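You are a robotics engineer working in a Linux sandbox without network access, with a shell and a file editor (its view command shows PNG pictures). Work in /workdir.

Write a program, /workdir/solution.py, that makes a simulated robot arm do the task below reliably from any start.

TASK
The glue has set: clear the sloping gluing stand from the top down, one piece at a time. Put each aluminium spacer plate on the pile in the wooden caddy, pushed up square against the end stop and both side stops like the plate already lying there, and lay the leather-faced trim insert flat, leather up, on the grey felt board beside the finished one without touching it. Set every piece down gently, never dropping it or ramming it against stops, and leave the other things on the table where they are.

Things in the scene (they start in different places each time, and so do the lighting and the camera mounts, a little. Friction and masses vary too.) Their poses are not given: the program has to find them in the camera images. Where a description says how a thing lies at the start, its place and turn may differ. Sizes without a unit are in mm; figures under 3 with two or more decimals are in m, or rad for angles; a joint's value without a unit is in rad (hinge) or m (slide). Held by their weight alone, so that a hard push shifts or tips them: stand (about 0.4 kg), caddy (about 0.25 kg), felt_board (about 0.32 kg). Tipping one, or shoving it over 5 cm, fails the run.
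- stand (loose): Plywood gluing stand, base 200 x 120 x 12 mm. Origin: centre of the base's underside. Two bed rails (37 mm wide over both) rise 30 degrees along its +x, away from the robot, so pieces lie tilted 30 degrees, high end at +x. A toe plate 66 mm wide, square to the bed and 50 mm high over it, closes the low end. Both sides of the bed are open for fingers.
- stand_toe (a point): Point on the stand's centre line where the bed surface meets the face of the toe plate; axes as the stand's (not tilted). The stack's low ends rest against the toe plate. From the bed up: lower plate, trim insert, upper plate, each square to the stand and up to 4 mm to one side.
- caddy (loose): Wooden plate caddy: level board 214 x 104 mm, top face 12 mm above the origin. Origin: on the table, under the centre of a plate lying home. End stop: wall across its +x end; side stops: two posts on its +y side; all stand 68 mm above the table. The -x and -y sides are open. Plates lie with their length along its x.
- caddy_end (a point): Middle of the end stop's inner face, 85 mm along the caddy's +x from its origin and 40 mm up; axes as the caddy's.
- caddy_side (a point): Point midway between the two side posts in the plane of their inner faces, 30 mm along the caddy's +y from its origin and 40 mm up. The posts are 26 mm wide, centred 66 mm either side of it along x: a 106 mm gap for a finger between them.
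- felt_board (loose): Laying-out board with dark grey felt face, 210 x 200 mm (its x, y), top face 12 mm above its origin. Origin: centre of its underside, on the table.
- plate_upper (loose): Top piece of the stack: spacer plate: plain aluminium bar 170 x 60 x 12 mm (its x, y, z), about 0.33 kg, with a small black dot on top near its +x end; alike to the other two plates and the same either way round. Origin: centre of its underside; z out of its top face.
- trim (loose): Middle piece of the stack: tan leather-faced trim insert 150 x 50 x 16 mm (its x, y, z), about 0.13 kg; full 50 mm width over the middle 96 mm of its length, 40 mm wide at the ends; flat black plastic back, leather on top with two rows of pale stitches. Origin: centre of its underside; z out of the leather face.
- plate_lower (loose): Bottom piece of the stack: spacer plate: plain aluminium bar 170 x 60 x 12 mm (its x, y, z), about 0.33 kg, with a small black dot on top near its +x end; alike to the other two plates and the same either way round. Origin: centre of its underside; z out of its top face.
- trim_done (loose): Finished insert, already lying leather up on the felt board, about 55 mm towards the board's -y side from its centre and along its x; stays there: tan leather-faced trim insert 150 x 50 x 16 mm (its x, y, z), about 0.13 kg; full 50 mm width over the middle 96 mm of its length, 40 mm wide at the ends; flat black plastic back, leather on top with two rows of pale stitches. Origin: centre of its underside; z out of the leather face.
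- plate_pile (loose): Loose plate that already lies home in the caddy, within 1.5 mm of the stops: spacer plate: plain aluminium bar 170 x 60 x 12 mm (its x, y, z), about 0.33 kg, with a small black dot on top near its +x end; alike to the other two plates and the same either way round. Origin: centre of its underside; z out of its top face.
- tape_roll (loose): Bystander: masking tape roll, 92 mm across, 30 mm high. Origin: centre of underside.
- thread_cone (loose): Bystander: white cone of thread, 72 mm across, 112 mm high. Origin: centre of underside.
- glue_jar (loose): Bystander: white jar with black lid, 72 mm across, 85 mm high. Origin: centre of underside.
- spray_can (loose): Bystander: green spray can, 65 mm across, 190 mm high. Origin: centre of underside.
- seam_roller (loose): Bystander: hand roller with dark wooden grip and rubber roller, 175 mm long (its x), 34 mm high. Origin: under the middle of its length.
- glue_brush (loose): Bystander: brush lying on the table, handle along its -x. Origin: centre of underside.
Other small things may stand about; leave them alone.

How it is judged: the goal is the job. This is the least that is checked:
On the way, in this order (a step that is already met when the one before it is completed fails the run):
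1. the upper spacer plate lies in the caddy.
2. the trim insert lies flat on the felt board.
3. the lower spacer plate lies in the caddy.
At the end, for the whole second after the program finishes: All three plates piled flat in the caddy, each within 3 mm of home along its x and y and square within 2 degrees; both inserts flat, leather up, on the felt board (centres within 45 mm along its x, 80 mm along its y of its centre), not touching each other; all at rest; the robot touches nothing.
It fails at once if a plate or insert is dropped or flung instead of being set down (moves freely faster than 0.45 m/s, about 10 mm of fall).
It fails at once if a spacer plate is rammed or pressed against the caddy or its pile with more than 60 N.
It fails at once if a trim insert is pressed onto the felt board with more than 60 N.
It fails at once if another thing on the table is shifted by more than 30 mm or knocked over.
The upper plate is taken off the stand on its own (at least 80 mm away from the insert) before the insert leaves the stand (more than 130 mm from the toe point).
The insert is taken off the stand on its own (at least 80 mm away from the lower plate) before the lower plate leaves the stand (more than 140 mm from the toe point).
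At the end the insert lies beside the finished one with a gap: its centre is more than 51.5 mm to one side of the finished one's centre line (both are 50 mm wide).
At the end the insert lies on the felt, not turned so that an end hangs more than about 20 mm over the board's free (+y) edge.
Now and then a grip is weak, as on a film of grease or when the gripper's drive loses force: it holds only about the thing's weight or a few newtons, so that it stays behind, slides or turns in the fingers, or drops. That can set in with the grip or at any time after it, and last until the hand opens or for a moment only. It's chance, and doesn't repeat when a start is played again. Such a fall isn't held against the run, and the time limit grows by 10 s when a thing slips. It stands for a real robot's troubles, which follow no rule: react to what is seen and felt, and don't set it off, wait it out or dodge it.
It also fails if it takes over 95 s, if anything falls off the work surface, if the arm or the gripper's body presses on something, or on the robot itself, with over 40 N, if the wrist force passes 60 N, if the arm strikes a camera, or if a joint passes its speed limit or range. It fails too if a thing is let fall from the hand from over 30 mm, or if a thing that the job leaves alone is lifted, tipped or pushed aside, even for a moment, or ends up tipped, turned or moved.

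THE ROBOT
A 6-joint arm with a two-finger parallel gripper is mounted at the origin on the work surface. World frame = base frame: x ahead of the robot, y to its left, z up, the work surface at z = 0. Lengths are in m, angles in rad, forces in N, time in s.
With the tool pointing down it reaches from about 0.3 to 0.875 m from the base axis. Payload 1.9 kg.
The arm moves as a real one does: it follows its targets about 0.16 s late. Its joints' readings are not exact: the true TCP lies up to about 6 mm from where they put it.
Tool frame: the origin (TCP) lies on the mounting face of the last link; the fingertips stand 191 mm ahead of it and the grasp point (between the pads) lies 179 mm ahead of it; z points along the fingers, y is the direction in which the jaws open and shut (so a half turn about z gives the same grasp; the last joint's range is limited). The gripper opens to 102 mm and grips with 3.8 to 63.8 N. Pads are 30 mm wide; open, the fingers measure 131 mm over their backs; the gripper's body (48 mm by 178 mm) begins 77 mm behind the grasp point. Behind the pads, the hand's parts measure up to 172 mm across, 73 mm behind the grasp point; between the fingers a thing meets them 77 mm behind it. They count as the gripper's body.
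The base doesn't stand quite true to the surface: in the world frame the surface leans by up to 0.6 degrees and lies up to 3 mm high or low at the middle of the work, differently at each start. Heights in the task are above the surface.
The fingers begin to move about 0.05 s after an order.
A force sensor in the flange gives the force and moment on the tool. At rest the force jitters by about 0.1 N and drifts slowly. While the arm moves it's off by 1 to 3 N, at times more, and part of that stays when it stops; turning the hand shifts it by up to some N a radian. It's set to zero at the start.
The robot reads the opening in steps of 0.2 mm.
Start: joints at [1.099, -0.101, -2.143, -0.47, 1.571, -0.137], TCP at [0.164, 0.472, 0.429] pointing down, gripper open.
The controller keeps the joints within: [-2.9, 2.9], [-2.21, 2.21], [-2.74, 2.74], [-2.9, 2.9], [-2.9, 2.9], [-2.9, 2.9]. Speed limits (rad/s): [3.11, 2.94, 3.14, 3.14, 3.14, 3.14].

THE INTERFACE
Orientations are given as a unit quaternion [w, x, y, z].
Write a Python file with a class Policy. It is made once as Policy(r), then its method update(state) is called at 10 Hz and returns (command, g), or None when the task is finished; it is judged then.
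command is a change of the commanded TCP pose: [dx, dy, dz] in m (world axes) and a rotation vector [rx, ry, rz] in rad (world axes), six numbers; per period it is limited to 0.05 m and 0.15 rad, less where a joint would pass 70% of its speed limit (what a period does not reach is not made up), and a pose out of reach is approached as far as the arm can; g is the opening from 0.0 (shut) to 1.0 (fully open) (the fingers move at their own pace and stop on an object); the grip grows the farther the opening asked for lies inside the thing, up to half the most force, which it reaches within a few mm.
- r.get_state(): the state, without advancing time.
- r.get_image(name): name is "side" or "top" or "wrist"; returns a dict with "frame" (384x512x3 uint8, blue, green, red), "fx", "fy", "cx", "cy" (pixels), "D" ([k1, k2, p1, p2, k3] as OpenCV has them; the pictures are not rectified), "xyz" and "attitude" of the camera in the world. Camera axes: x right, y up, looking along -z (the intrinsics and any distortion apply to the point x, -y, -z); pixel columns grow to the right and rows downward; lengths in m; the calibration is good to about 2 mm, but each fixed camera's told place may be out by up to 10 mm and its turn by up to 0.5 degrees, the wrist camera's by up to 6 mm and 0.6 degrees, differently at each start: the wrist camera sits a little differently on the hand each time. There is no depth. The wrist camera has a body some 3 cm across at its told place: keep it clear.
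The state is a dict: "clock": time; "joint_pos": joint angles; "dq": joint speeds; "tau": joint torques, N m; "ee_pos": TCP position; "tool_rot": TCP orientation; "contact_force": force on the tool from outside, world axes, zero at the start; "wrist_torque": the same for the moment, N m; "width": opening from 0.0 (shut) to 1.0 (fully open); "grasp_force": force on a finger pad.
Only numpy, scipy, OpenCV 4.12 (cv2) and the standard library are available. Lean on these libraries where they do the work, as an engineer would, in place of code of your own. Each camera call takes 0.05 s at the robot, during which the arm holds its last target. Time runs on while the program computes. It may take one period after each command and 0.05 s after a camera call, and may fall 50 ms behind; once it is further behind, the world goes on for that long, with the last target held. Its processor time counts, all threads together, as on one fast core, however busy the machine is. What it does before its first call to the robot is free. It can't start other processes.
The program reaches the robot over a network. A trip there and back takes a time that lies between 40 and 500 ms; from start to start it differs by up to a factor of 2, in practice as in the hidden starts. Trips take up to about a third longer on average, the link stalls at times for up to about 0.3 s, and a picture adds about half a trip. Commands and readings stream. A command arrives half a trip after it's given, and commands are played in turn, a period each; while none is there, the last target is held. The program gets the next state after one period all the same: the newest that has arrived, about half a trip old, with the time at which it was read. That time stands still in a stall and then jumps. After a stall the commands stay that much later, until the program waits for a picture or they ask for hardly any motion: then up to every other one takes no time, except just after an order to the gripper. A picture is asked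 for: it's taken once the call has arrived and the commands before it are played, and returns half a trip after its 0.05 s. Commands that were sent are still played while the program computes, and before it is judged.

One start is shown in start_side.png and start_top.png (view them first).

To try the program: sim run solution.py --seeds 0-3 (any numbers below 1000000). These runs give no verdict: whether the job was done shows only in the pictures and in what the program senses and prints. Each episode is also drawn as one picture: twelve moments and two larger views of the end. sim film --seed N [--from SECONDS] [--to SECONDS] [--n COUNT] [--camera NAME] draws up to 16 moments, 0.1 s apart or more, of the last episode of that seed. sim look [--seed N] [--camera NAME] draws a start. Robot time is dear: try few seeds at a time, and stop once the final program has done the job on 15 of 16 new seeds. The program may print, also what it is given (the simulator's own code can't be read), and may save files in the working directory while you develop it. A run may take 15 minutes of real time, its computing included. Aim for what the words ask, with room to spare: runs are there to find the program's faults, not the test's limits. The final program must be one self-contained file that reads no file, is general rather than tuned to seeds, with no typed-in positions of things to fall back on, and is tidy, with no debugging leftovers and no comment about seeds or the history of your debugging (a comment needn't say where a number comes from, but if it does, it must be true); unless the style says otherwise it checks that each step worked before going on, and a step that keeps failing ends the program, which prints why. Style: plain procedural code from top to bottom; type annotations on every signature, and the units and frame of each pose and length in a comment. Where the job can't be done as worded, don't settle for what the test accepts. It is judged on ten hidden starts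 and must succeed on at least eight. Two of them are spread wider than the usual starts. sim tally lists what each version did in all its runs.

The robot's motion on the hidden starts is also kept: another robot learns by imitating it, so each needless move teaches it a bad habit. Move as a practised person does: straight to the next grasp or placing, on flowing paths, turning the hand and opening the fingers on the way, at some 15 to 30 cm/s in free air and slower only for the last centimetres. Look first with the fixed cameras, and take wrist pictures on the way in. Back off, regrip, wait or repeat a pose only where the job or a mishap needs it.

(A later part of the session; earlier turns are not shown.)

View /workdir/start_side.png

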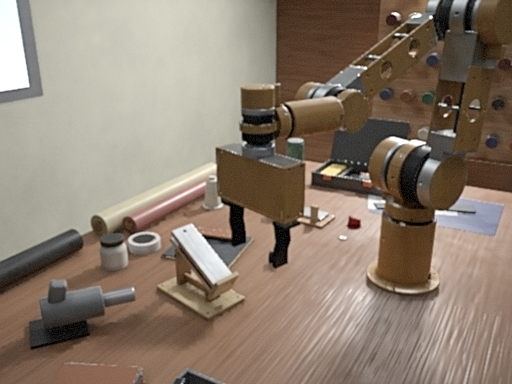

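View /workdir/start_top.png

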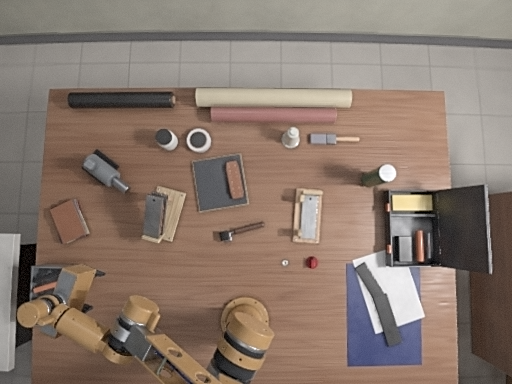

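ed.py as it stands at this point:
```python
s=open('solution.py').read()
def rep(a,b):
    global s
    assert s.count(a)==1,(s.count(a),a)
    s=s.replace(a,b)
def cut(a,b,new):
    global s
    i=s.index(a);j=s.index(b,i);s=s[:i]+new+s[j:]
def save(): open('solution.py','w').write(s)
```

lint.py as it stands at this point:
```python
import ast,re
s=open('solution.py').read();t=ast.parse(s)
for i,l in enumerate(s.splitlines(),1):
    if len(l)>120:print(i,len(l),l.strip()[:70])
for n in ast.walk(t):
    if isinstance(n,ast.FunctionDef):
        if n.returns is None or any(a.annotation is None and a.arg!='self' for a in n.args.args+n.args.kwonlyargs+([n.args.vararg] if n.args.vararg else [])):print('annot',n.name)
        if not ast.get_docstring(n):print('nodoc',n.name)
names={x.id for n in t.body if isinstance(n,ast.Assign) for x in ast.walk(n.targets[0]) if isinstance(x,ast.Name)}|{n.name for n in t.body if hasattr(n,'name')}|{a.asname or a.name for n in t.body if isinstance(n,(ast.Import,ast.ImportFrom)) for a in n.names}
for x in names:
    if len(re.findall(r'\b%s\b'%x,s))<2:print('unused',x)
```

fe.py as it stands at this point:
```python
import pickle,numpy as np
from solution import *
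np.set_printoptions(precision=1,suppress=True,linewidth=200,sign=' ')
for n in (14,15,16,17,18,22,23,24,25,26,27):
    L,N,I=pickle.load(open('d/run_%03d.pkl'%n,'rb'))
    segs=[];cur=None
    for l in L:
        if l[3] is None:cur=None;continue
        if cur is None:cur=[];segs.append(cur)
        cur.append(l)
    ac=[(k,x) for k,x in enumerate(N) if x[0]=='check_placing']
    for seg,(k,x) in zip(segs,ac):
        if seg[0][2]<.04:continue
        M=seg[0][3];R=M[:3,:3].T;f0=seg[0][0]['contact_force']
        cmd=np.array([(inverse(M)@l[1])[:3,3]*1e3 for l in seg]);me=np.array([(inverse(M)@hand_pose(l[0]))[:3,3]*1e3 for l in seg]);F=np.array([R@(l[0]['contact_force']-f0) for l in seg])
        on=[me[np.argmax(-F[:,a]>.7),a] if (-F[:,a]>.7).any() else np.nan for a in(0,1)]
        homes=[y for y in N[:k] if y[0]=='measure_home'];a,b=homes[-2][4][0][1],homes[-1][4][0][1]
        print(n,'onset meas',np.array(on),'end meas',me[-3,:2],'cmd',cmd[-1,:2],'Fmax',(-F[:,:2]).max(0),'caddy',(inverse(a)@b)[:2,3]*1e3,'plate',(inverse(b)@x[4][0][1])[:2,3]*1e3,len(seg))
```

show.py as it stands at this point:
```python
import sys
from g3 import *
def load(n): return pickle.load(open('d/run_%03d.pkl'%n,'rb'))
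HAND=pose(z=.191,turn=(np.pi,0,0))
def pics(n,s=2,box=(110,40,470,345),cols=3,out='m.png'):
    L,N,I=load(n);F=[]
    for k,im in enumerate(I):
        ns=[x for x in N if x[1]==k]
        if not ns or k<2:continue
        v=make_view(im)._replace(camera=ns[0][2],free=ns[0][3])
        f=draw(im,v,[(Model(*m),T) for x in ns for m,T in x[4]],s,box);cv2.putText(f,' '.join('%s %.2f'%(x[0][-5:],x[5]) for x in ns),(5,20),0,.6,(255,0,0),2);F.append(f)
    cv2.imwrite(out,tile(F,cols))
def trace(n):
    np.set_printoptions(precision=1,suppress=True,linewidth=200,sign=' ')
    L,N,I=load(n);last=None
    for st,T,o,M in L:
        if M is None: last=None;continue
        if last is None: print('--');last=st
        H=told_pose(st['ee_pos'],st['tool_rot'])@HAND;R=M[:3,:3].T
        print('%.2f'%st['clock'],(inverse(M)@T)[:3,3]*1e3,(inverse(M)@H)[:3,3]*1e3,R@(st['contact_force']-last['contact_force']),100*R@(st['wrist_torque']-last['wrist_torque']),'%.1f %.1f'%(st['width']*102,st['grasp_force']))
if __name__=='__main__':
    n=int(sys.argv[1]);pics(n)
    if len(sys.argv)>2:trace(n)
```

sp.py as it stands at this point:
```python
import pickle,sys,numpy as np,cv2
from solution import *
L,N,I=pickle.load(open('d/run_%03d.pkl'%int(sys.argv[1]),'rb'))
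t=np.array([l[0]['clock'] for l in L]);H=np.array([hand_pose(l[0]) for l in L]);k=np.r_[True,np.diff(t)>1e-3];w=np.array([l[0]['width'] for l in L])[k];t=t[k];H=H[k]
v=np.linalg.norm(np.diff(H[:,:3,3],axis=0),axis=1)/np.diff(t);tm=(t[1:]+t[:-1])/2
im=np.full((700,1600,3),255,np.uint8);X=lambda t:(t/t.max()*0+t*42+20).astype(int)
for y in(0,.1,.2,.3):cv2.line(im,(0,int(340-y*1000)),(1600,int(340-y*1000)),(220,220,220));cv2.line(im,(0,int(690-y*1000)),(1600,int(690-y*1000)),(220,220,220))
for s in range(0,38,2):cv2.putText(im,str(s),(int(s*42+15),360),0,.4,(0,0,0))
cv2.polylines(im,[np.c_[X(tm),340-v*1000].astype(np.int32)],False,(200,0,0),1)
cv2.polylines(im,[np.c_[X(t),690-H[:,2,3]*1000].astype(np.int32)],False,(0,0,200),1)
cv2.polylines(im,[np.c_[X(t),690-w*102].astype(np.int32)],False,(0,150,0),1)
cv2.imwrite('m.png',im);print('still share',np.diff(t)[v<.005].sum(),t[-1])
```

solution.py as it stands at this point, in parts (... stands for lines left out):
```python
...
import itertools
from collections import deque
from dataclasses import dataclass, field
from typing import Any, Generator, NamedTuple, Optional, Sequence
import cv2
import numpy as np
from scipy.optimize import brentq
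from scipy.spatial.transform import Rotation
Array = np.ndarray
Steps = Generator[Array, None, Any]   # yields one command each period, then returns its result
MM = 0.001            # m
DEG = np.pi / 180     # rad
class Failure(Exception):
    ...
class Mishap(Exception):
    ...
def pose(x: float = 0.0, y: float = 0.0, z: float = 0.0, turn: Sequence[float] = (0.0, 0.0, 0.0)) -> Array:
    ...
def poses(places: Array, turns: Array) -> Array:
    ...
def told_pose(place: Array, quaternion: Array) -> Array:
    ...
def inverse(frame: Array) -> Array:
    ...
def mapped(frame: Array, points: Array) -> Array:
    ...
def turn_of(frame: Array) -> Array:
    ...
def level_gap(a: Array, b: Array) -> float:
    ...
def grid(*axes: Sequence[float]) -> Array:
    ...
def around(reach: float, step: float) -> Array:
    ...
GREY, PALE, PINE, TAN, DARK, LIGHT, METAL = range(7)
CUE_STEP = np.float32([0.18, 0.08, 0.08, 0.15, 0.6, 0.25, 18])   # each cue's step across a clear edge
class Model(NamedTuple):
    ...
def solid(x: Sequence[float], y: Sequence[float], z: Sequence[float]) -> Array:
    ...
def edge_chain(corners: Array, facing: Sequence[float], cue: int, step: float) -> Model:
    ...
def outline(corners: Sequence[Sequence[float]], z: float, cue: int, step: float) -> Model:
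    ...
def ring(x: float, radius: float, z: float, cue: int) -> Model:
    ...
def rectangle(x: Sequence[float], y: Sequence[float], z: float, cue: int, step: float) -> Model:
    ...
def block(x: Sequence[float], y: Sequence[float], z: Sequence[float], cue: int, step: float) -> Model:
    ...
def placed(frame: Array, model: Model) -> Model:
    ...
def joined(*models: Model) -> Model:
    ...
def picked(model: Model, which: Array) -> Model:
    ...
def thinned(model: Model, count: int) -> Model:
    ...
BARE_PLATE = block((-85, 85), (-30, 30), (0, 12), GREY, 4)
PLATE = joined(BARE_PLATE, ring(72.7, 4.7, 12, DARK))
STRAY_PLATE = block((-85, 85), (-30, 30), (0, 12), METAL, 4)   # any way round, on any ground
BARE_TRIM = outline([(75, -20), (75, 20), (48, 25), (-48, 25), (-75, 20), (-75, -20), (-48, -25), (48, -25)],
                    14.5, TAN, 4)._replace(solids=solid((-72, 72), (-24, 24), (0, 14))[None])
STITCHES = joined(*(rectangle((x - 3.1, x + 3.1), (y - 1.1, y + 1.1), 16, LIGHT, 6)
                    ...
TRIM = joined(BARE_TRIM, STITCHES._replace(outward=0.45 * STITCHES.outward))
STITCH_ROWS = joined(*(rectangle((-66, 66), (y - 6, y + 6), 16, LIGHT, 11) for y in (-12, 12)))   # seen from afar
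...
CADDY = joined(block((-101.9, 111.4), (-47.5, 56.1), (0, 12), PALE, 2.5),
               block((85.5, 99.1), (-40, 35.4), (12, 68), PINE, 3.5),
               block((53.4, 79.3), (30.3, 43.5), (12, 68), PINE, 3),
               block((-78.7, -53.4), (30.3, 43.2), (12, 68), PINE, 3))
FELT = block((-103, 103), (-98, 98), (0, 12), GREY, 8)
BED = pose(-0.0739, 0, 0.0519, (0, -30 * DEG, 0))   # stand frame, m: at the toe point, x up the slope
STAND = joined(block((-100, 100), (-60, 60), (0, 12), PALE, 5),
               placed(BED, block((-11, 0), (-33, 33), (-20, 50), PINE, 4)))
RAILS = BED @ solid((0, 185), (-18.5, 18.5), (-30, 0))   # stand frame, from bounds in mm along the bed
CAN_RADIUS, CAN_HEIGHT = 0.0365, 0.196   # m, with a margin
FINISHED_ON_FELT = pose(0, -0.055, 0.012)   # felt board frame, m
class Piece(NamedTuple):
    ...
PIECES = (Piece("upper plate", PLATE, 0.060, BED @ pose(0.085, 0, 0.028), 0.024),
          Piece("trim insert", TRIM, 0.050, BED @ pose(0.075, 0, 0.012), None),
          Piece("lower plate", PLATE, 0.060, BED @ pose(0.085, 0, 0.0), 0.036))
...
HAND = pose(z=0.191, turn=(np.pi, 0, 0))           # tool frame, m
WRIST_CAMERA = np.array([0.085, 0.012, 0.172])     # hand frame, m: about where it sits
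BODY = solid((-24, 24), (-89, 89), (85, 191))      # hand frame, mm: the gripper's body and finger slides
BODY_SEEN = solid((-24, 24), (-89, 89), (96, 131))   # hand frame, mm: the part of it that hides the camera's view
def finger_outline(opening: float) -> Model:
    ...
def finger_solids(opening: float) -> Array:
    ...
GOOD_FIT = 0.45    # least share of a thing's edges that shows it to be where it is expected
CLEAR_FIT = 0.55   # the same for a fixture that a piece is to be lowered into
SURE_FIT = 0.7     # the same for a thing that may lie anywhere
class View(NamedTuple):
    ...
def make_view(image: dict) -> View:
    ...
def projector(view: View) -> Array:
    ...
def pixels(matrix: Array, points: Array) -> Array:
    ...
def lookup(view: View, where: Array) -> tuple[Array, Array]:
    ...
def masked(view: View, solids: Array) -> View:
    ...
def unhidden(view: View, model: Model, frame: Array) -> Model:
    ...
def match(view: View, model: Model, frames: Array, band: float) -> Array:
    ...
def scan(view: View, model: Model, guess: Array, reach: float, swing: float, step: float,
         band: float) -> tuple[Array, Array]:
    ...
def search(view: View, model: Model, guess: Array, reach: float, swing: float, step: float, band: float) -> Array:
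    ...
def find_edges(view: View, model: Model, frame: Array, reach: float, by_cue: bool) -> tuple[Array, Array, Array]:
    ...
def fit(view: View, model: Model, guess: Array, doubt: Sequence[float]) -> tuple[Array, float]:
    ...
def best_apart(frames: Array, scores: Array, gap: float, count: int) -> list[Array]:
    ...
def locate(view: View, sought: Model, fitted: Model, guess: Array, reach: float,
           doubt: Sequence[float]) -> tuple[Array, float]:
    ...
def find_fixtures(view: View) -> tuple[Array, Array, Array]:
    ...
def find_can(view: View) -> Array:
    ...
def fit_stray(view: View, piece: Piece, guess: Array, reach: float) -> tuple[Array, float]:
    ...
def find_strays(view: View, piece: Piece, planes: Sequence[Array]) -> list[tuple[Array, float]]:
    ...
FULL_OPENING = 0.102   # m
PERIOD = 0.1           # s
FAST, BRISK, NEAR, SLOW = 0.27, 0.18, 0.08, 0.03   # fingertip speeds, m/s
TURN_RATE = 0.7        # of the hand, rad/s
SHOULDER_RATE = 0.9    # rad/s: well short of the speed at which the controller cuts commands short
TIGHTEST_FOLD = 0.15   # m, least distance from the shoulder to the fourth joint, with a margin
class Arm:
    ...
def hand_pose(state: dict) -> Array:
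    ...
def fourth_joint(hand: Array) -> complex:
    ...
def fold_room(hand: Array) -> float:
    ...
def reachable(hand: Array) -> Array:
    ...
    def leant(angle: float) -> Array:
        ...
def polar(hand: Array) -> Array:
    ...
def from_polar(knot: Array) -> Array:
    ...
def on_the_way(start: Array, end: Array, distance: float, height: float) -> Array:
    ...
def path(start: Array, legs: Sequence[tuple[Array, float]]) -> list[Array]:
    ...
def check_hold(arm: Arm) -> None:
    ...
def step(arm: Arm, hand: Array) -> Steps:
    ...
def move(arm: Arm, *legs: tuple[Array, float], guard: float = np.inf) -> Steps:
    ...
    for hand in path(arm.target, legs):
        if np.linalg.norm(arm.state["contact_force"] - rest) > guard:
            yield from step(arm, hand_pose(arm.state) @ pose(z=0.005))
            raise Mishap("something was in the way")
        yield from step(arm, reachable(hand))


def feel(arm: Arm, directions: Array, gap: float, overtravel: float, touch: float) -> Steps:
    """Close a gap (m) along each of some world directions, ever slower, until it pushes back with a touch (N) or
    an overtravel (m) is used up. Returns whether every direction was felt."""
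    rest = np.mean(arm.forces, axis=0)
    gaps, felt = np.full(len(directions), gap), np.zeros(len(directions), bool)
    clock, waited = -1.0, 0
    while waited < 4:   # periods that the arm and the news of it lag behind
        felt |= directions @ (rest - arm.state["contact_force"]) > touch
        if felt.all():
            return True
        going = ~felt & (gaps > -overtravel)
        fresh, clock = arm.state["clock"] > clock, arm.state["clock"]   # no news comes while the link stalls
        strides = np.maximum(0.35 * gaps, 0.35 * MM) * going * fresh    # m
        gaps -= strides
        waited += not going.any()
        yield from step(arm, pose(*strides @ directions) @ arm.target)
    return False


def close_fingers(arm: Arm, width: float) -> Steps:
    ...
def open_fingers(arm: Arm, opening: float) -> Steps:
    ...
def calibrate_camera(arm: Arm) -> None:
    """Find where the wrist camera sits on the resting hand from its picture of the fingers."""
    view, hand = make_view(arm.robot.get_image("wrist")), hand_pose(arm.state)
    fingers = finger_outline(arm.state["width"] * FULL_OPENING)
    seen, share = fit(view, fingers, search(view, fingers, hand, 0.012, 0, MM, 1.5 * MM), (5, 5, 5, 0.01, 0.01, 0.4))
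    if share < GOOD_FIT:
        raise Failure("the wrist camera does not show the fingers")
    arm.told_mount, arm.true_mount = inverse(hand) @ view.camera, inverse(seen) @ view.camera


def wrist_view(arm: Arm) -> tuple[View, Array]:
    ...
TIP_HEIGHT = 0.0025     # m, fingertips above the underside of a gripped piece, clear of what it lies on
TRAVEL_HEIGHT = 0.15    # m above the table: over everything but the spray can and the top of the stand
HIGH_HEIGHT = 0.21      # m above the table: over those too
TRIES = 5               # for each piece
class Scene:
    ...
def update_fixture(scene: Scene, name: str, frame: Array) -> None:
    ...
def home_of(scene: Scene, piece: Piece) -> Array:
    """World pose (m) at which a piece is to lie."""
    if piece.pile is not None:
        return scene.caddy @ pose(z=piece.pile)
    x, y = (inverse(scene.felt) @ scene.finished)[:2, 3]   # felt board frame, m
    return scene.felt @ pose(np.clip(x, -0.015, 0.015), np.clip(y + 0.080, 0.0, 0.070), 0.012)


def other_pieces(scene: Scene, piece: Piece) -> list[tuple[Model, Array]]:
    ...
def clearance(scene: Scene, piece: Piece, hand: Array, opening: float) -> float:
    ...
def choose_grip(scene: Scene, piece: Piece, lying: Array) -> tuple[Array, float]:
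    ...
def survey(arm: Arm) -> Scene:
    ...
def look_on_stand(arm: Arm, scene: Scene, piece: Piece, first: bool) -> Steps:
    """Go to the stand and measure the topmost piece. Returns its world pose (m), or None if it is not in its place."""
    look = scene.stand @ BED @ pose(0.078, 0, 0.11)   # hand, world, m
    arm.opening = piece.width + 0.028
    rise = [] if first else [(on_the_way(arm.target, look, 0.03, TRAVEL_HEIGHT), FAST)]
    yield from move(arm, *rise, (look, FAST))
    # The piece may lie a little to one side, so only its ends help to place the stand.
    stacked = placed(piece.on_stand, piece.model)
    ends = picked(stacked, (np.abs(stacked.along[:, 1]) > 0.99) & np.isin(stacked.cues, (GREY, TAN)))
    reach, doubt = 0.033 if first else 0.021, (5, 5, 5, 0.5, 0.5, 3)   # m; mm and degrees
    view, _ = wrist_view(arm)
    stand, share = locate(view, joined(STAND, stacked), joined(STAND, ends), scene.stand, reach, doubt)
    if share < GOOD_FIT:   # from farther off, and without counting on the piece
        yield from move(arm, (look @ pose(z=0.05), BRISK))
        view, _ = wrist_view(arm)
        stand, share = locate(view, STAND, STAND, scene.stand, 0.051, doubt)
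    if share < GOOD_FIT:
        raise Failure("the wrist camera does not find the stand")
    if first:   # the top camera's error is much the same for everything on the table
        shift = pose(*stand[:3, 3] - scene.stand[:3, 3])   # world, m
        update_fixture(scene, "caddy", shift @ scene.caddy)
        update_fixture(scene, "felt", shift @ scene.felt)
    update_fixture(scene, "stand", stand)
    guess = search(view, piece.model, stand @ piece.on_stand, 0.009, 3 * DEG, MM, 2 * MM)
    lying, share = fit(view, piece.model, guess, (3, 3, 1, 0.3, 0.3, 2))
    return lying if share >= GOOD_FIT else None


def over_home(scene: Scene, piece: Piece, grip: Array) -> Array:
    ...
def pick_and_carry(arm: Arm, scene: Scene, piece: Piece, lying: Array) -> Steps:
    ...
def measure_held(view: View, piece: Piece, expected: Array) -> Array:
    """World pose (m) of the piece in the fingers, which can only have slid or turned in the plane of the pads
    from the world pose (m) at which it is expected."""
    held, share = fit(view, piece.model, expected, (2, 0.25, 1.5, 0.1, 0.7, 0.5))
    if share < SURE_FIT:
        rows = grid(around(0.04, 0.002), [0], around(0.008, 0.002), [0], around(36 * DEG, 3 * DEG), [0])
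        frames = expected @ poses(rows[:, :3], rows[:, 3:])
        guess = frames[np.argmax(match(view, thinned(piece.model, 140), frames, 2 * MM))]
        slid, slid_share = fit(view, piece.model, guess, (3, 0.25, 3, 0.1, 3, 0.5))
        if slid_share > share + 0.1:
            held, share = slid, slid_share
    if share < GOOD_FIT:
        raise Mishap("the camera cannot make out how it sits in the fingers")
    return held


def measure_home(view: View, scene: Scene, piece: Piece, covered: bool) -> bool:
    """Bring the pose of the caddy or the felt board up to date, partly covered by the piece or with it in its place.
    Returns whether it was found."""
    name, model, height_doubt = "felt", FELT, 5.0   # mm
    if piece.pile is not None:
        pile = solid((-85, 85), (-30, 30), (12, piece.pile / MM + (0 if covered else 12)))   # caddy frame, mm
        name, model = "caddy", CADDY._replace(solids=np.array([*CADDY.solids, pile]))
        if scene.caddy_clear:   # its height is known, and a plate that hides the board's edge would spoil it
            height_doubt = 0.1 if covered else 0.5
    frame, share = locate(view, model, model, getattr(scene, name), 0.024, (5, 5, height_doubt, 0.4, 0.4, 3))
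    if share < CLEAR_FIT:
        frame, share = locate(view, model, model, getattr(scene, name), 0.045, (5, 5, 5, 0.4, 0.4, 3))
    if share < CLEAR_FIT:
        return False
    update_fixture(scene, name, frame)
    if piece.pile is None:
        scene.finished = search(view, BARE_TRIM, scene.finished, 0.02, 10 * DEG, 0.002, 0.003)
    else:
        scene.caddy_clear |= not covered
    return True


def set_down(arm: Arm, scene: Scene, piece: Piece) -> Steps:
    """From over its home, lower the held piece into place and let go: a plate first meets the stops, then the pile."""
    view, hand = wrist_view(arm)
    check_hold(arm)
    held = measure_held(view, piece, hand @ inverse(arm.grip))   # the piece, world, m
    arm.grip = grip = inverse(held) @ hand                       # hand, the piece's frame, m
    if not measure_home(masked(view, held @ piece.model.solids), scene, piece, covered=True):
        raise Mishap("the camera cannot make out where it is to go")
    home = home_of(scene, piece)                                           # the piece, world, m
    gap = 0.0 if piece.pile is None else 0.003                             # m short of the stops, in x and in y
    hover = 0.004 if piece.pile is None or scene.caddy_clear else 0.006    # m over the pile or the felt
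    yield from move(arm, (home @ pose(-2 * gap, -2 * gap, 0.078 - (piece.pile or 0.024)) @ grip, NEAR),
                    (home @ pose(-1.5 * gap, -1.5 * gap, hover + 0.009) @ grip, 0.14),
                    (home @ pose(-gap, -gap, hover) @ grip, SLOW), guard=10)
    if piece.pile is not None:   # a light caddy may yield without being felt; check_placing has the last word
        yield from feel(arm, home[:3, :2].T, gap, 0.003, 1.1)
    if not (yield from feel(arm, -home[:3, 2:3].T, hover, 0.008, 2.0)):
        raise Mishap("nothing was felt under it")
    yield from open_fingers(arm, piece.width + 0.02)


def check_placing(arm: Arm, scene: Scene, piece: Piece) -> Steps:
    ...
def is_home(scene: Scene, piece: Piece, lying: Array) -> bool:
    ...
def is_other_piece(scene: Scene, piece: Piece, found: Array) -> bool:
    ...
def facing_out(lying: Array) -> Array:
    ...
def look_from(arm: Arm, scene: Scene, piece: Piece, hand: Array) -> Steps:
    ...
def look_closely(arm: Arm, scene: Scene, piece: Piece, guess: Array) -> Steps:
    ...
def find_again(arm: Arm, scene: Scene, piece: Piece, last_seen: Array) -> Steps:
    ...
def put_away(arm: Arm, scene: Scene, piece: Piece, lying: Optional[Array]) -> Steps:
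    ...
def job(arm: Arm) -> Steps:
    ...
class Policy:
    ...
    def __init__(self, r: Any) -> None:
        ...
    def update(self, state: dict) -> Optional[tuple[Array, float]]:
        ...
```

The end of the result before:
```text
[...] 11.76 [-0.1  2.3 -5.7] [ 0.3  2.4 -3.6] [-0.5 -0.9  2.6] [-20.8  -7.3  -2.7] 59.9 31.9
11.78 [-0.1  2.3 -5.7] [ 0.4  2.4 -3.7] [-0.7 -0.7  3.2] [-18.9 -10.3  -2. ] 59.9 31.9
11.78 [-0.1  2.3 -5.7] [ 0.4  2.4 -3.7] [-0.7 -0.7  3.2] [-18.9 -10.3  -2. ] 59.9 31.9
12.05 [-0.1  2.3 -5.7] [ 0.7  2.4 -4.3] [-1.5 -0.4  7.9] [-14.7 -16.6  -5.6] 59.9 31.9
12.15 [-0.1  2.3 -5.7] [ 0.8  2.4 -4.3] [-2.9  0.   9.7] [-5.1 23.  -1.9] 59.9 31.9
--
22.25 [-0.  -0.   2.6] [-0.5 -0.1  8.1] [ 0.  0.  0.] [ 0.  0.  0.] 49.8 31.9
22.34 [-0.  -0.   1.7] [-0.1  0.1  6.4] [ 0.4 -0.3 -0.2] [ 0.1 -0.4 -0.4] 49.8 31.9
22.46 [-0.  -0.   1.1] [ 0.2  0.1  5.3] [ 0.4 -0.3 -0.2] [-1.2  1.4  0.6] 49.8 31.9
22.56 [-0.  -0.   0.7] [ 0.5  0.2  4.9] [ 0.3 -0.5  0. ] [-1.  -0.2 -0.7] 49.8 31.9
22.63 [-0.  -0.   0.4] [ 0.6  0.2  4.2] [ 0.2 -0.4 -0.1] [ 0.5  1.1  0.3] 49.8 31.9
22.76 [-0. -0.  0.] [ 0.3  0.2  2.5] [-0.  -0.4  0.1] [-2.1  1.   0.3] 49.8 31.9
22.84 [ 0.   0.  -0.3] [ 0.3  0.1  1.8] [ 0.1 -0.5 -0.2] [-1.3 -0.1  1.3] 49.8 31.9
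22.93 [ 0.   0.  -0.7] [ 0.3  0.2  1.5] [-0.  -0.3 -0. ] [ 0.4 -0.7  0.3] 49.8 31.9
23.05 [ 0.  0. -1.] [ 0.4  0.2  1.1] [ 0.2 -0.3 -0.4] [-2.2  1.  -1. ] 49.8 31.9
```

```bash
cd /workdir; cat > e.py <<'E'
from ed import *
rep('''def feel(arm: Arm, directions: Array, gap: float, overtravel: float, touch: float) -> Steps:
    """Close a gap (m) along each of some world directions, ever slower, until it pushes back with a touch (N) or
    an overtravel (m) is used up. Returns whether every direction was felt."""
''','''def feel(arm: Arm, directions: Array, gap: float, creep: float, overtravel: float, touch: float) -> Steps:
    """Close a gap (m) along each of some world directions, slowing to a creep (m a period), until it pushes back
    with a touch (N) or an overtravel (m) is used up. Returns whether every direction was felt."""
''')
rep("np.maximum(0.35 * gaps, 0.35 * MM) * going * fresh    # m","np.maximum(0.35 * gaps, creep) * going * fresh        # m")
rep('''    if piece.pile is not None:   # a light caddy may yield without being felt; check_placing has the last word
        yield from feel(arm, home[:3, :2].T, gap, 0.003, 1.1)
    if not (yield from feel(arm, -home[:3, 2:3].T, hover, 0.008, 2.0)):
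''','''    if piece.pile is not None:
        # The caddy yields easily, at times without being felt, and may stand against something. So the push is
        # short and is eased at once; check_placing has the last word.
        yield from feel(arm, home[:3, :2].T, gap, 0.15 * MM, 0.9 * MM, 1.1)
        yield from step(arm, pose(*home[:3, :2] @ (-0.4 * MM, -0.1 * MM)) @ arm.target)
    if not (yield from feel(arm, -home[:3, 2:3].T, hover, 0.35 * MM, 0.008, 2.0)):
''')
save()
E
python e.py; python lint.py; cat solution.py hooks.py > dev.py; sim run dev.py --seeds 301,306 | grep -v -E "drawn|shares"; sed -i 's/for n in (14.*/for n in (28,29):/' fe.py; python fe.py; sim tally | tail -2
```

```text
nodoc __init__
nodoc update
unused Policy
seed 301: ran (39.66 s, 0.78 s of it while the program computed)
  peaks (forces smoothed over 0.04 s; joint_speed as a share of its limit): {'wrist_N': 5.85, 'joint_speed': 0.26}
  printed:
    d/run_029.pkl
    9.9 held [-1.1  0.1 -1.1] [-0.   0.   0.1]
    12.9 feel False cmd [0.3 1. ] meas [0.6 1.1] F [-0.4 -1.1 -0.4] 1.8s
    14.1 feel True cmd [1.4] meas [-0.2] F [-0.3  1.1  2.5] 1.1s
    15.4 LIES upper plate [-0.6 -0.  -1.4] [ 0.  -0.2  0.1] True
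    22.6 held [-0.7 -0.1  0.1] [ 0.  -0.1  0. ]
    25.1 feel True cmd [2.1] meas [0.5] F [-0.2  0.3  2.2] 1.2s
    26.6 LIES trim insert [ 0.4  0.6 -0.9] [ 0. -0.  0.] True
    33.8 held [-1.3 -0.1 -2.1] [0.  0.1 0.1]
    35.5 feel True cmd [-0.  -0.2] meas [-0.2 -0.5] F [-2.3 -1.1  0.3] 0.7s
    37.0 feel True cmd [2.4] meas [0.8] F [-0.4 -0.8  3.2] 1.3s
    38.2 LIES lower plate [-0.5 -0.  -1.1] [ 0.  -0.1  0.1] True
    done: the stand is clear
seed 306: ran (36.71 s, 0.89 s of it while the program computed)
  peaks (forces smoothed over 0.04 s; joint_speed as a share of its limit): {'wrist_N': 12.08, 'joint_speed': 0.38}
  printed:
    d/run_028.pkl
    7.6 held [-2.4 -0.1 -2.6] [-0.  -3.4  0.4]
    10.0 feel True cmd [0.7 0.6] meas [0.2 0.2] F [-1.4 -0.7 -0.2] 1.2s
    10.4 feel True cmd [-1.1] meas [-5.3] F [-1.1  0.3  2.7] 0.4s
    12.0 LIES upper plate [-0.6 -0.5 -0.1] [-0.  -0.1 -0.3] True
    19.1 held [-0.2 -0.1 -0.1] [ 0.  -0.4  0.1]
    21.7 feel True cmd [2.4] meas [0.8] F [-0.6  0.3  3.6] 1.3s
    23.2 LIES trim insert [ 1.  -1.7  0.2] [ 0.  -0.1 -0. ] True
    30.2 held [-1.3 -0.1 -0.7] [0.  0.2 0.2]
    33.1 feel False cmd [0.1 1. ] meas [0.6 0.7] F [-1.9 -0.3 -0.1] 1.8s
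    33.8 feel True cmd [-0.] meas [-1.9] F [ 0.3 -1.5  7.1] 0.6s
    35.2 LIES lower plate [-0.5  0.3  0.1] [-0.  -0.4 -0. ] True
    done: the stand is clear
2 run
28 onset meas [ 0.2 -0.7] end meas [ 0.6  0.6] cmd [ 0.6  0.5] Fmax [ 2.4  1.2] caddy [ 0.6  0.7] plate [-0.6 -0.5] 20
28 onset meas [-0.3  0.4] end meas [ 0.3  1.3] cmd [-0.3  0.9] Fmax [ 3.2  5.4] caddy [ 0.9  0.5] plate [-0.5  0.3] 28
29 onset meas [-1.4 -0.4] end meas [ 0.1  1.2] cmd [-0.2  0.9] Fmax [ 1.7  2. ] caddy [ 0.8  1.7] plate [-0.6 -0. ] 32
29 onset meas [-0.3 -0.8] end meas [ 0.1 -0.1] cmd [-0.5 -0.3] Fmax [ 2.8  3.3] caddy [ 0.5  0.5] plate [-0.5 -0. ] 23
version 15, dev.py: 2 runs, on seeds 301,306; peak wrist force 12 N, highest fall 0 mm, largest shift of a thing to be left alone 1 mm
The program as it stands hasn't run.
```

```bash
cd /workdir; python show.py 28 t | head -24; cat > t4.py <<'E'
from show import *
np.set_printoptions(precision=2,suppress=True,linewidth=200)
L,N,I=load(28)
for x in N[:8]:print(x[0],x[1],x[4][0][1][:3,3]*1e3,turn_of(x[4][0][1])/DEG,round(x[5],2))
F=[]
for x in [x for x in N if x[0]=='measure_held' and len(x[4][0][0][0])<200][:3]:
    v=make_view(I[x[1]])._replace(camera=x[2],free=x[3]);F.append(draw(I[x[1]],v,[(Model(*x[4][0][0]),x[4][0][1])],3,(170,60,380,330)))
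F.append(cv2.resize(cv2.undistort(I[3]['frame'],v.lens,np.asarray(I[3]['D']))[60:330,170:380],None,fx=3,fy=3,interpolation=cv2.INTER_CUBIC))
cv2.imwrite('m.png',np.hstack(F))
E
python t4.py
```

View /workdir/m.png

```text
--
8.77 [-1.9 -2.  -0.1] [-4.  -3.8  3.7] [ 0.  0.  0.] [ 0.  0.  0.] 59.7 31.9
8.88 [-1.3 -1.3 -0.1] [-3.2 -3.1  1.8] [ 0.2  0.1 -0. ] [ 0.4  0.8 -1.3] 59.7 31.9
8.97 [-0.8 -0.8 -0. ] [-3.  -2.9  1. ] [ 0.2 -0.4  0.2] [-0.6  3.2 -0.5] 59.7 31.9
9.08 [-0.5 -0.5 -0. ] [-2.6 -2.6  0.6] [-0.3 -0.5  0.1] [-0.4  0.6 -0.4] 59.7 31.9
9.17 [-0.3 -0.4 -0. ] [-1.7 -1.8  0.8] [ 0.1 -0.5  0.1] [-1.8  1.6  1.4] 59.7 31.9
9.28 [-0.2 -0.2 -0. ] [-0.8 -0.9  0.8] [ 0.1 -0.7 -0. ] [-0.6  0.9  0. ] 59.7 31.9
9.37 [-0. -0. -0.] [-0.6 -0.7  0.5] [-0.  -0.8 -0.2] [-1.4  3.4  0.7] 59.7 31.9
9.47 [ 0.1  0.1  0. ] [-0.4 -0.5  0.3] [-0.3 -0.7 -0.2] [-2.5  3.   1.3] 59.7 31.9
9.58 [ 0.2  0.3  0. ] [-0.2 -0.3  0.3] [-0.2 -0.8 -0.2] [-2.1  2.4  0. ] 59.7 31.9
9.68 [ 0.4  0.4  0. ] [-0.  -0.1  0.3] [-0.3 -0.6 -0.2] [-2.7  1.4  0.5] 59.7 31.9
9.78 [ 0.5  0.6  0. ] [ 0.1 -0.   0.2] [-0.3 -0.8 -0.1] [-2.3  3.  -0.4] 59.7 31.9
9.86 [ 0.7  0.6  0. ] [ 0.2  0.1  0.2] [-0.8 -1.2 -0.1] [-4.1  9.8  0.9] 59.7 31.9
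9.96 [ 0.3  0.5  0. ] [ 0.2  0.2  0.1] [-1.2 -1.1 -0.3] [-7.2 25.4  1.5] 59.7 31.9
10.07 [ 0.4  0.5 -2.1] [ 0.3  0.3  0. ] [-1.5 -1.2 -0.3] [-9.4 31.1  0.6] 59.7 31.9
10.17 [ 0.5  0.5 -3.4] [ 0.4  0.5  0. ] [-1.7 -1.1 -0.2] [-10.6  31.2   1.9] 59.7 31.9
10.28 [ 0.6  0.5 -4.3] [ 0.5  0.5  0. ] [-1.6 -1.2 -0.2] [-10.2  30.3   0.1] 59.7 31.9
10.36 [ 0.6  0.5 -4.9] [ 0.5  0.5 -0.1] [-0.5 -0.3  0.3] [-1.  15.2  2. ] 59.7 31.9
10.43 [ 0.6  0.5 -4.9] [ 0.6  0.6 -0.7] [-2.4 -1.2  2.4] [-22.1  27.5  -2.2] 59.7 31.9
10.57 [ 0.6  0.5 -4.9] [ 1.   0.8 -2.2] [-2.4 -0.9  5.8] [-23.4  11.6  -2. ] 59.7 31.9
10.68 [ 0.6  0.5 -4.9] [ 1.1  0.8 -3.4] [-2.4 -0.8  6.4] [-21.7   4.3   0.1] 59.7 31.9
--
20.43 [-0.  -0.   2.6] [-0.5  1.   7.2] [ 0.  0.  0.] [ 0.  0.  0.] 49.8 31.9
20.51 [-0.  -0.   1.7] [-0.2  0.3  6.1] [ 0.2 -0.1  0.1] [-0.7 -0.3  1.6] 49.8 31.9
calibrate_camera 1 [165.79 468.54 239.43] [-0.02  0.04 70.48] 0.76
look_on_stand 2 [493.34  69.29   4.04] [-0.14  0.45 11.54] 0.96
look_on_stand 2 [479.8   69.68 123.35] [  2.87 -29.32  11.29] 0.78
measure_held 3 [475.49 354.72 100.33] [ -0.23  -0.38 -15.92] 0.48
measure_held 3 [472.39 355.39  98.96] [ -0.67  -3.53 -15.25] 0.94
measure_home 3 [478.5  361.68   4.53] [ -0.01  -0.03 -16.7 ] 0.96
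measure_home 4 [479.27 362.18   5.95] [  0.18   0.21 -16.77] 0.99
check_placing 4 [478.66 361.77  29.86] [  0.13   0.07 -17.05] 1.0
```

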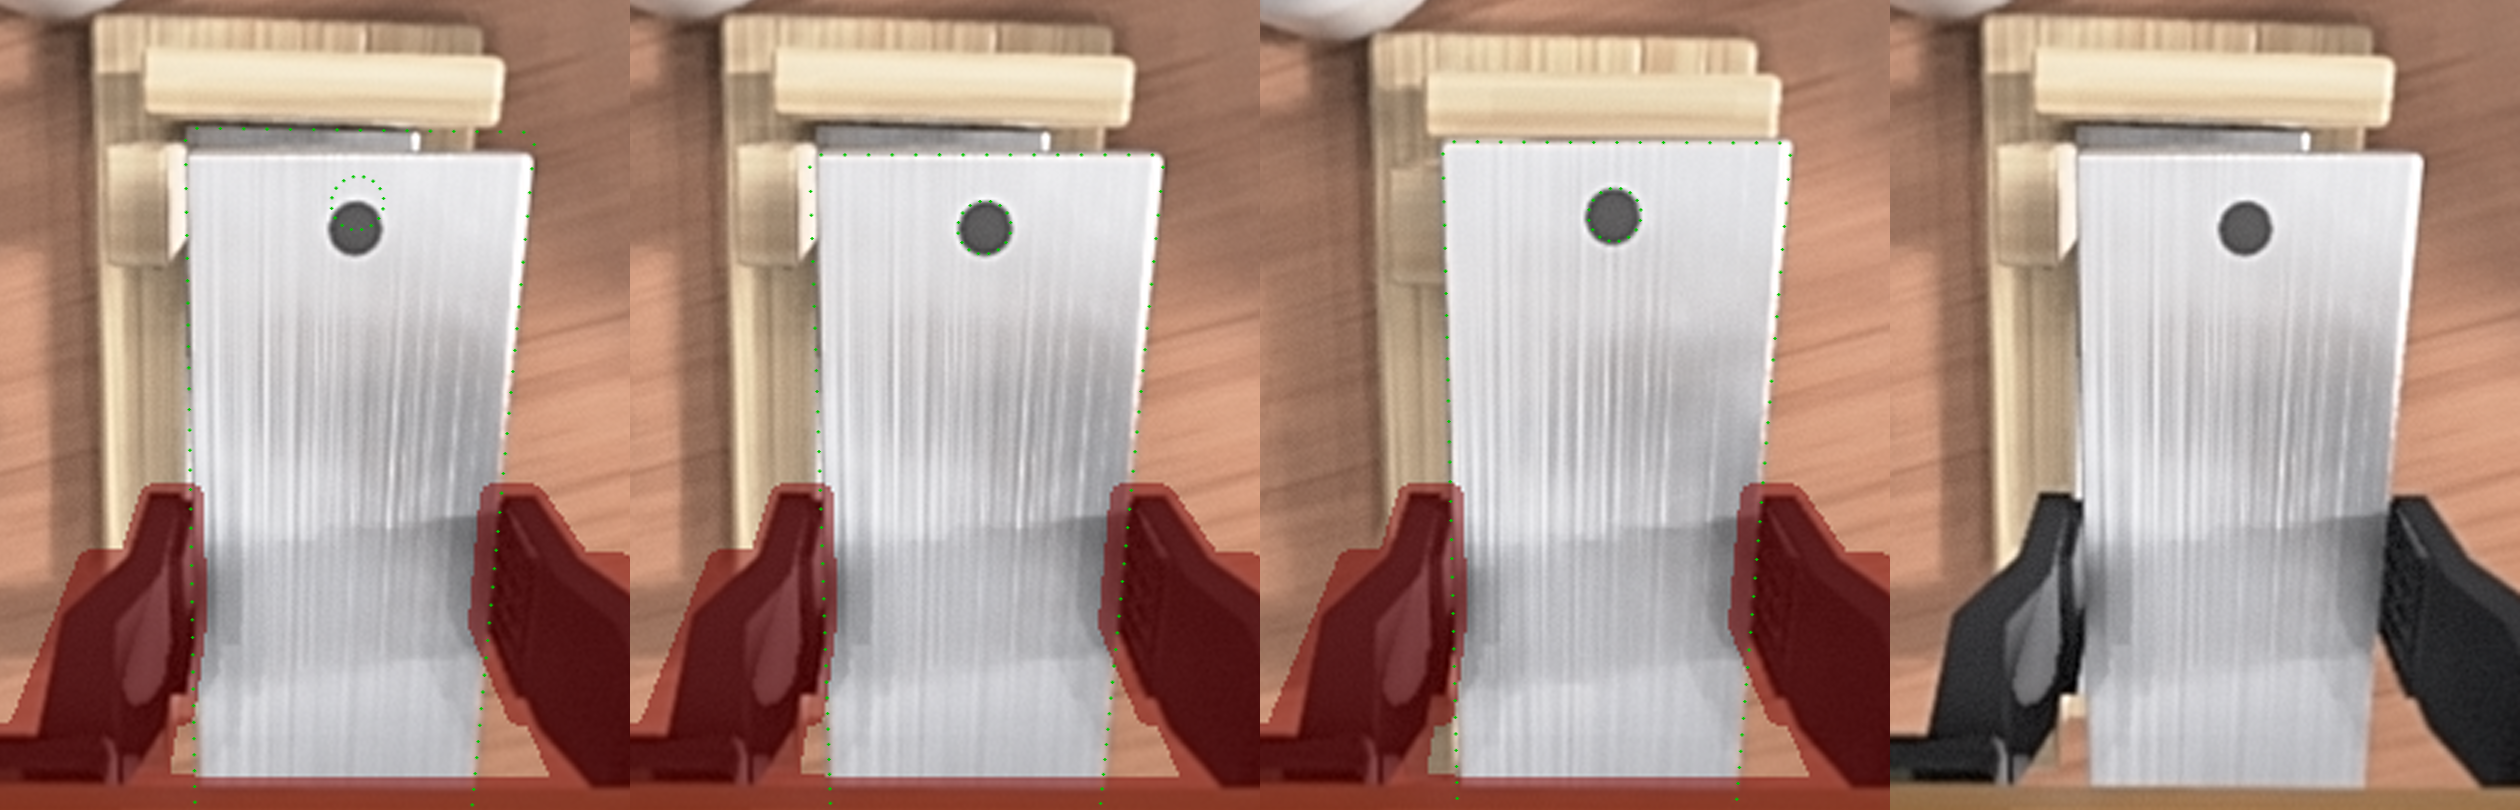

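```bash
cd /workdir; cp solution.py old_sol.py; cat > e.py <<'E'
from ed import *
cut('''    held, share = fit(view, piece.model, expected, (2, 0.25''','''    if share < GOOD_FIT:
        raise Mishap("the camera cannot make out how it sits''','''    held, share = fit(view, piece.model, expected, (2, 0.25, 1.5, 0.1, 0.5, 0.5))
    # Failing that it has slid, or failing that turned too. A freer fit is easier to mislead, so it must do better.
    for swing, turn_doubt in ((0, 0.5), (36, 3)):   # degrees
        if share >= SURE_FIT:
            break
        rows = grid(around(0.04, 0.002), [0], around(0.008, 0.002), [0], around(swing * DEG, 3 * DEG), [0])
        frames = expected @ poses(rows[:, :3], rows[:, 3:])
        guess = frames[np.argmax(match(view, thinned(piece.model, 140), frames, 2 * MM))]
        moved, moved_share = fit(view, piece.model, guess, (3, 0.25, 3, 0.1, turn_doubt, 0.5))
        if moved_share > share + 0.1:
            held, share = moved, moved_share
''')
save()
E
python e.py; cat > t5.py <<'E'
import pickle,numpy as np,solution as S,old_sol as O
from solution import *
np.set_printoptions(precision=1,suppress=True,linewidth=200)
R={O:[],S:[]}
for n in list(range(13,20))+list(range(22,30)):
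    L,N,I=pickle.load(open('d/run_%03d.pkl'%n,'rb'))
    last={x[1]:x for x in N if x[0]=='measure_held'}
    for k,x in last.items():
        v=make_view(I[k])._replace(camera=x[2],free=x[3]);T=x[4][0][1];p=PIECES[1] if len(x[4][0][0][0])>200 else PIECES[0]
        if (n,k)==(28,3):T=S.measure_held(v,p,T@pose(.0024,0,.0026,(0,3.4*DEG,0)));print('306:',T[:3,3]*1e3,turn_of(T)/DEG)
        for d in((0,0,0),(.004,0,0),(-.004,0,0),(.012,.003,0),(-.02,0,0),(0,0,2),(0,0,-2),(0,0,5),(0,0,-5),(.005,0,12),(0,0,-12)):
            for M in R:
                try:E=inverse(T)@M.measure_held(v,p,T@pose(d[0],0,d[1],(0,d[2]*DEG,0)));R[M].append((E[0,3]*1e3,E[2,3]*1e3,turn_of(E)[1]/DEG))
                except M.Mishap:R[M].append((99,99,99))
for M in R:
    a=np.abs(np.array(R[M])).reshape(-1,11,3);print(M.__name__,len(a));print('x   90%',np.percentile(a[...,0],90,0),'max',a[...,0].max(0));print('pit 90%',np.percentile(a[...,2],90,0),'max',a[...,2].max(0))
E
python t5.py
```

```text
306: [471.4 355.7 100.1] [ -0.2  -0.4 -15.7]
old_sol 42
x   90% [ 0.1  0.3  0.3 10.8 18.4  0.8  0.6  1.7  1.8  0.3  0.4] max [ 0.7  0.8  2.6 13.  18.4  2.   0.8  2.4  2.3  2.6  2.6]
pit 90% [0.2 0.7 1.  1.5 2.1 1.7 1.8 4.8 4.6 1.3 1.5] max [0.4 2.2 2.7 2.7 2.7 2.3 1.9 4.9 4.7 2.6 2. ]
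solution 42
x   90% [ 0.   0.1  0.2 10.8 18.3  0.9  0.7  1.8  2.   3.9  4.3] max [ 0.6  0.8  2.3 13.  18.3  1.9  0.9  2.4  2.5  4.8  4.6]
pit 90% [ 0.1  0.2  0.1  0.2  0.2  1.8  1.9  4.9  4.8 11.9 11.9] max [ 0.2  0.3  0.3  0.3  0.3  2.1  2.   5.   4.8 12.1 12. ]
```

```bash
cd /workdir; cat > t6.py <<'E'
import pickle,numpy as np,time
from solution import *
np.set_printoptions(precision=2,suppress=True,linewidth=200)
def snug(view,model,frame):
    seen=unhidden(view,model,frame);e,_,w=find_edges(view,seen,frame,1.5,False)
    m=np.linalg.norm(e-pixels(projector(view)@frame,seen.points),axis=1)
    return np.sum(w*np.exp(-(m/.6)**2))/max(view.free[lookup(view,e)].sum(),10)
def hyp(view,piece,expected):
    out=[fit(view,piece.model,expected,(2,.25,1.5,.1,.5,.5))]
    for swing,td in((0,.5),(36,3)):
        rows = grid(around(0.04, 0.002), [0], around(0.008, 0.002), [0], around(swing * DEG, 3 * DEG), [0])
        frames = expected @ poses(rows[:, :3], rows[:, 3:])
        guess = frames[np.argmax(match(view, thinned(piece.model, 140), frames, 2 * MM))]
        out.append(fit(view, piece.model, guess, (3, 0.25, 3, 0.1, td, 0.5)))
    out.append(fit(view,piece.model,out[0][0],(3,.25,3,.1,5,.5)))
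    return [(T,q,snug(view,piece.model,T)) for T,q in out]
R=[];t=time.process_time()
for n in list(range(13,20))+list(range(22,30)):
    L,N,I=pickle.load(open('d/run_%03d.pkl'%n,'rb'))
    last={x[1]:x for x in N if x[0]=='measure_held'}
    for k,x in last.items():
        v=make_view(I[k])._replace(camera=x[2],free=x[3]);T=x[4][0][1];p=PIECES[1] if len(x[4][0][0][0])>200 else PIECES[0]
        if (n,k)==(28,3):T=measure_held(v,p,T@pose(.0024,0,.0026,(0,3.4*DEG,0)))
        r=[]
        for d in((0,0,0),(.004,0,0),(-.004,0,0),(.012,.003,0),(-.02,0,0),(0,0,2),(0,0,-2),(0,0,5),(0,0,-5),(.005,0,12),(0,0,-12)):
            r.append([((E:=inverse(T)@H)[0,3]*1e3,turn_of(E)[1]/DEG,q,s,p.pile is None) for H,q,s in hyp(v,p,T@pose(d[0],0,d[1],(0,d[2]*DEG,0)))])
        R.append(r)
R=np.array(R);np.save('d/hyp.npy',R);print((time.process_time()-t)/R.shape[0]/11)
E
python t6.py; cat > t7.py <<'E'
import numpy as np
np.set_printoptions(precision=1,suppress=True,linewidth=200)
R=np.load('d/hyp.npy')
for name,w,mg in(('snug',0,(0,.02,.06,9)),('snug',0,(0,.02,.1,9)),('both',.5,(0,.03,.1,9)),('both',.5,(0,.03,.15,9)),('both4',.5,(0,.03,.1,.1))):
    sc=R[...,3]+w*R[...,2]-np.array(mg);B=np.take_along_axis(R,sc.argmax(2)[...,None,None],2)[:,:,0]
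    print(name,mg)
    for t in(0,1):
        b=np.abs(B[B[:,0,4]==t]);print('  ',t,'x max',b[...,0].max(0),'pit 90',np.percentile(b[...,1],90,0),'max',b[...,1].max(0))
E
python t7.py
```

```text
0.1324001490151515
snug (0, 0.02, 0.06, 9)
   0 x max [2.6 2.6 2.6 2.5 2.6 2.5 2.6 2.6 2.6 2.6 2.6] pit 90 [0.2 0.9 1.1 1.7 1.7 2.1 1.9 2.4 3.2 1.4 1.6] max [2.7 2.7 2.7 2.2 2.7 2.9 2.  4.9 4.9 2.6 2. ]
   1 x max [0.1 0.2 0.2 0.1 0.1 1.  0.9 0.2 0.3 0.3 0.2] pit 90 [0.1 0.2 0.1 0.1 0.1 1.6 0.4 0.4 0.4 0.4 0.3] max [0.1 0.2 0.1 0.1 0.1 1.7 1.5 0.5 0.6 0.6 0.4]
snug (0, 0.02, 0.1, 9)
   0 x max [2.3 2.3 2.3 2.2 2.3 2.5 2.9 2.6 2.6 2.6 2.6] pit 90 [0.2 0.2 0.2 0.2 0.2 2.1 1.9 2.7 4.8 1.6 1.6] max [ 0.3  2.2  0.3  2.2  2.2  2.9  2.   4.9  4.9 11.9  2. ]
   1 x max [0.1 0.2 0.2 0.1 0.1 1.  0.9 0.2 0.3 0.3 0.2] pit 90 [0.1 0.2 0.1 0.1 0.1 1.6 1.6 0.4 0.4 0.4 0.3] max [0.1 0.2 0.1 0.1 0.1 1.7 1.7 0.5 0.6 0.6 0.4]
both (0, 0.03, 0.1, 9)
   0 x max [2.3 2.3 2.3 2.5 2.3 2.5 2.6 2.6 2.6 2.6 2.6] pit 90 [0.2 0.2 0.2 0.2 0.2 2.1 1.9 2.4 4.7 1.4 1.6] max [0.3 2.2 0.3 2.2 2.2 2.9 2.  4.9 4.9 2.6 2. ]
   1 x max [0.1 0.2 0.2 0.1 0.1 1.  0.9 0.2 0.3 0.3 0.2] pit 90 [0.1 0.2 0.1 0.1 0.1 1.6 1.6 0.4 0.4 0.4 0.3] max [0.1 0.2 0.1 0.1 0.1 1.7 1.7 0.5 0.6 0.6 0.4]
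both (0, 0.03, 0.15, 9)
   0 x max [2.3 2.3 2.3 2.2 2.3 2.5 2.9 2.6 2.6 2.6 2.6] pit 90 [0.2 0.2 0.2 0.2 0.2 2.1 1.9 3.5 4.8 1.4 1.6] max [0.3 0.3 0.3 0.3 0.3 2.9 2.  4.9 4.9 2.6 2. ]
   1 x max [0.1 0.2 0.2 0.1 0.1 1.  0.9 0.2 0.3 0.3 0.2] pit 90 [0.1 0.2 0.1 0.1 0.1 1.6 1.6 0.4 0.4 0.4 0.3] max [0.1 0.2 0.1 0.1 0.1 1.7 1.7 0.5 0.6 0.6 0.4]
both4 (0, 0.03, 0.1, 0.1)
   0 x max [2.3 2.3 2.3 2.5 2.3 2.5 2.5 2.6 2.6 2.6 2.6] pit 90 [0.2 0.2 0.2 0.2 0.2 2.1 1.9 1.6 2.9 1.4 2. ] max [0.3 2.2 0.3 2.2 2.2 2.9 2.  2.6 4.7 2.6 3.1]
   1 x max [0.1 0.2 0.2 0.1 0.1 1.  0.9 0.3 0.3 0.3 0.2] pit 90 [0.1 0.2 0.1 0.1 0.1 1.6 1.6 0.4 0.4 0.4 0.3] max [0.1 0.2 0.1 0.1 0.1 1.7 1.7 0.5 0.6 0.6 0.4]
```

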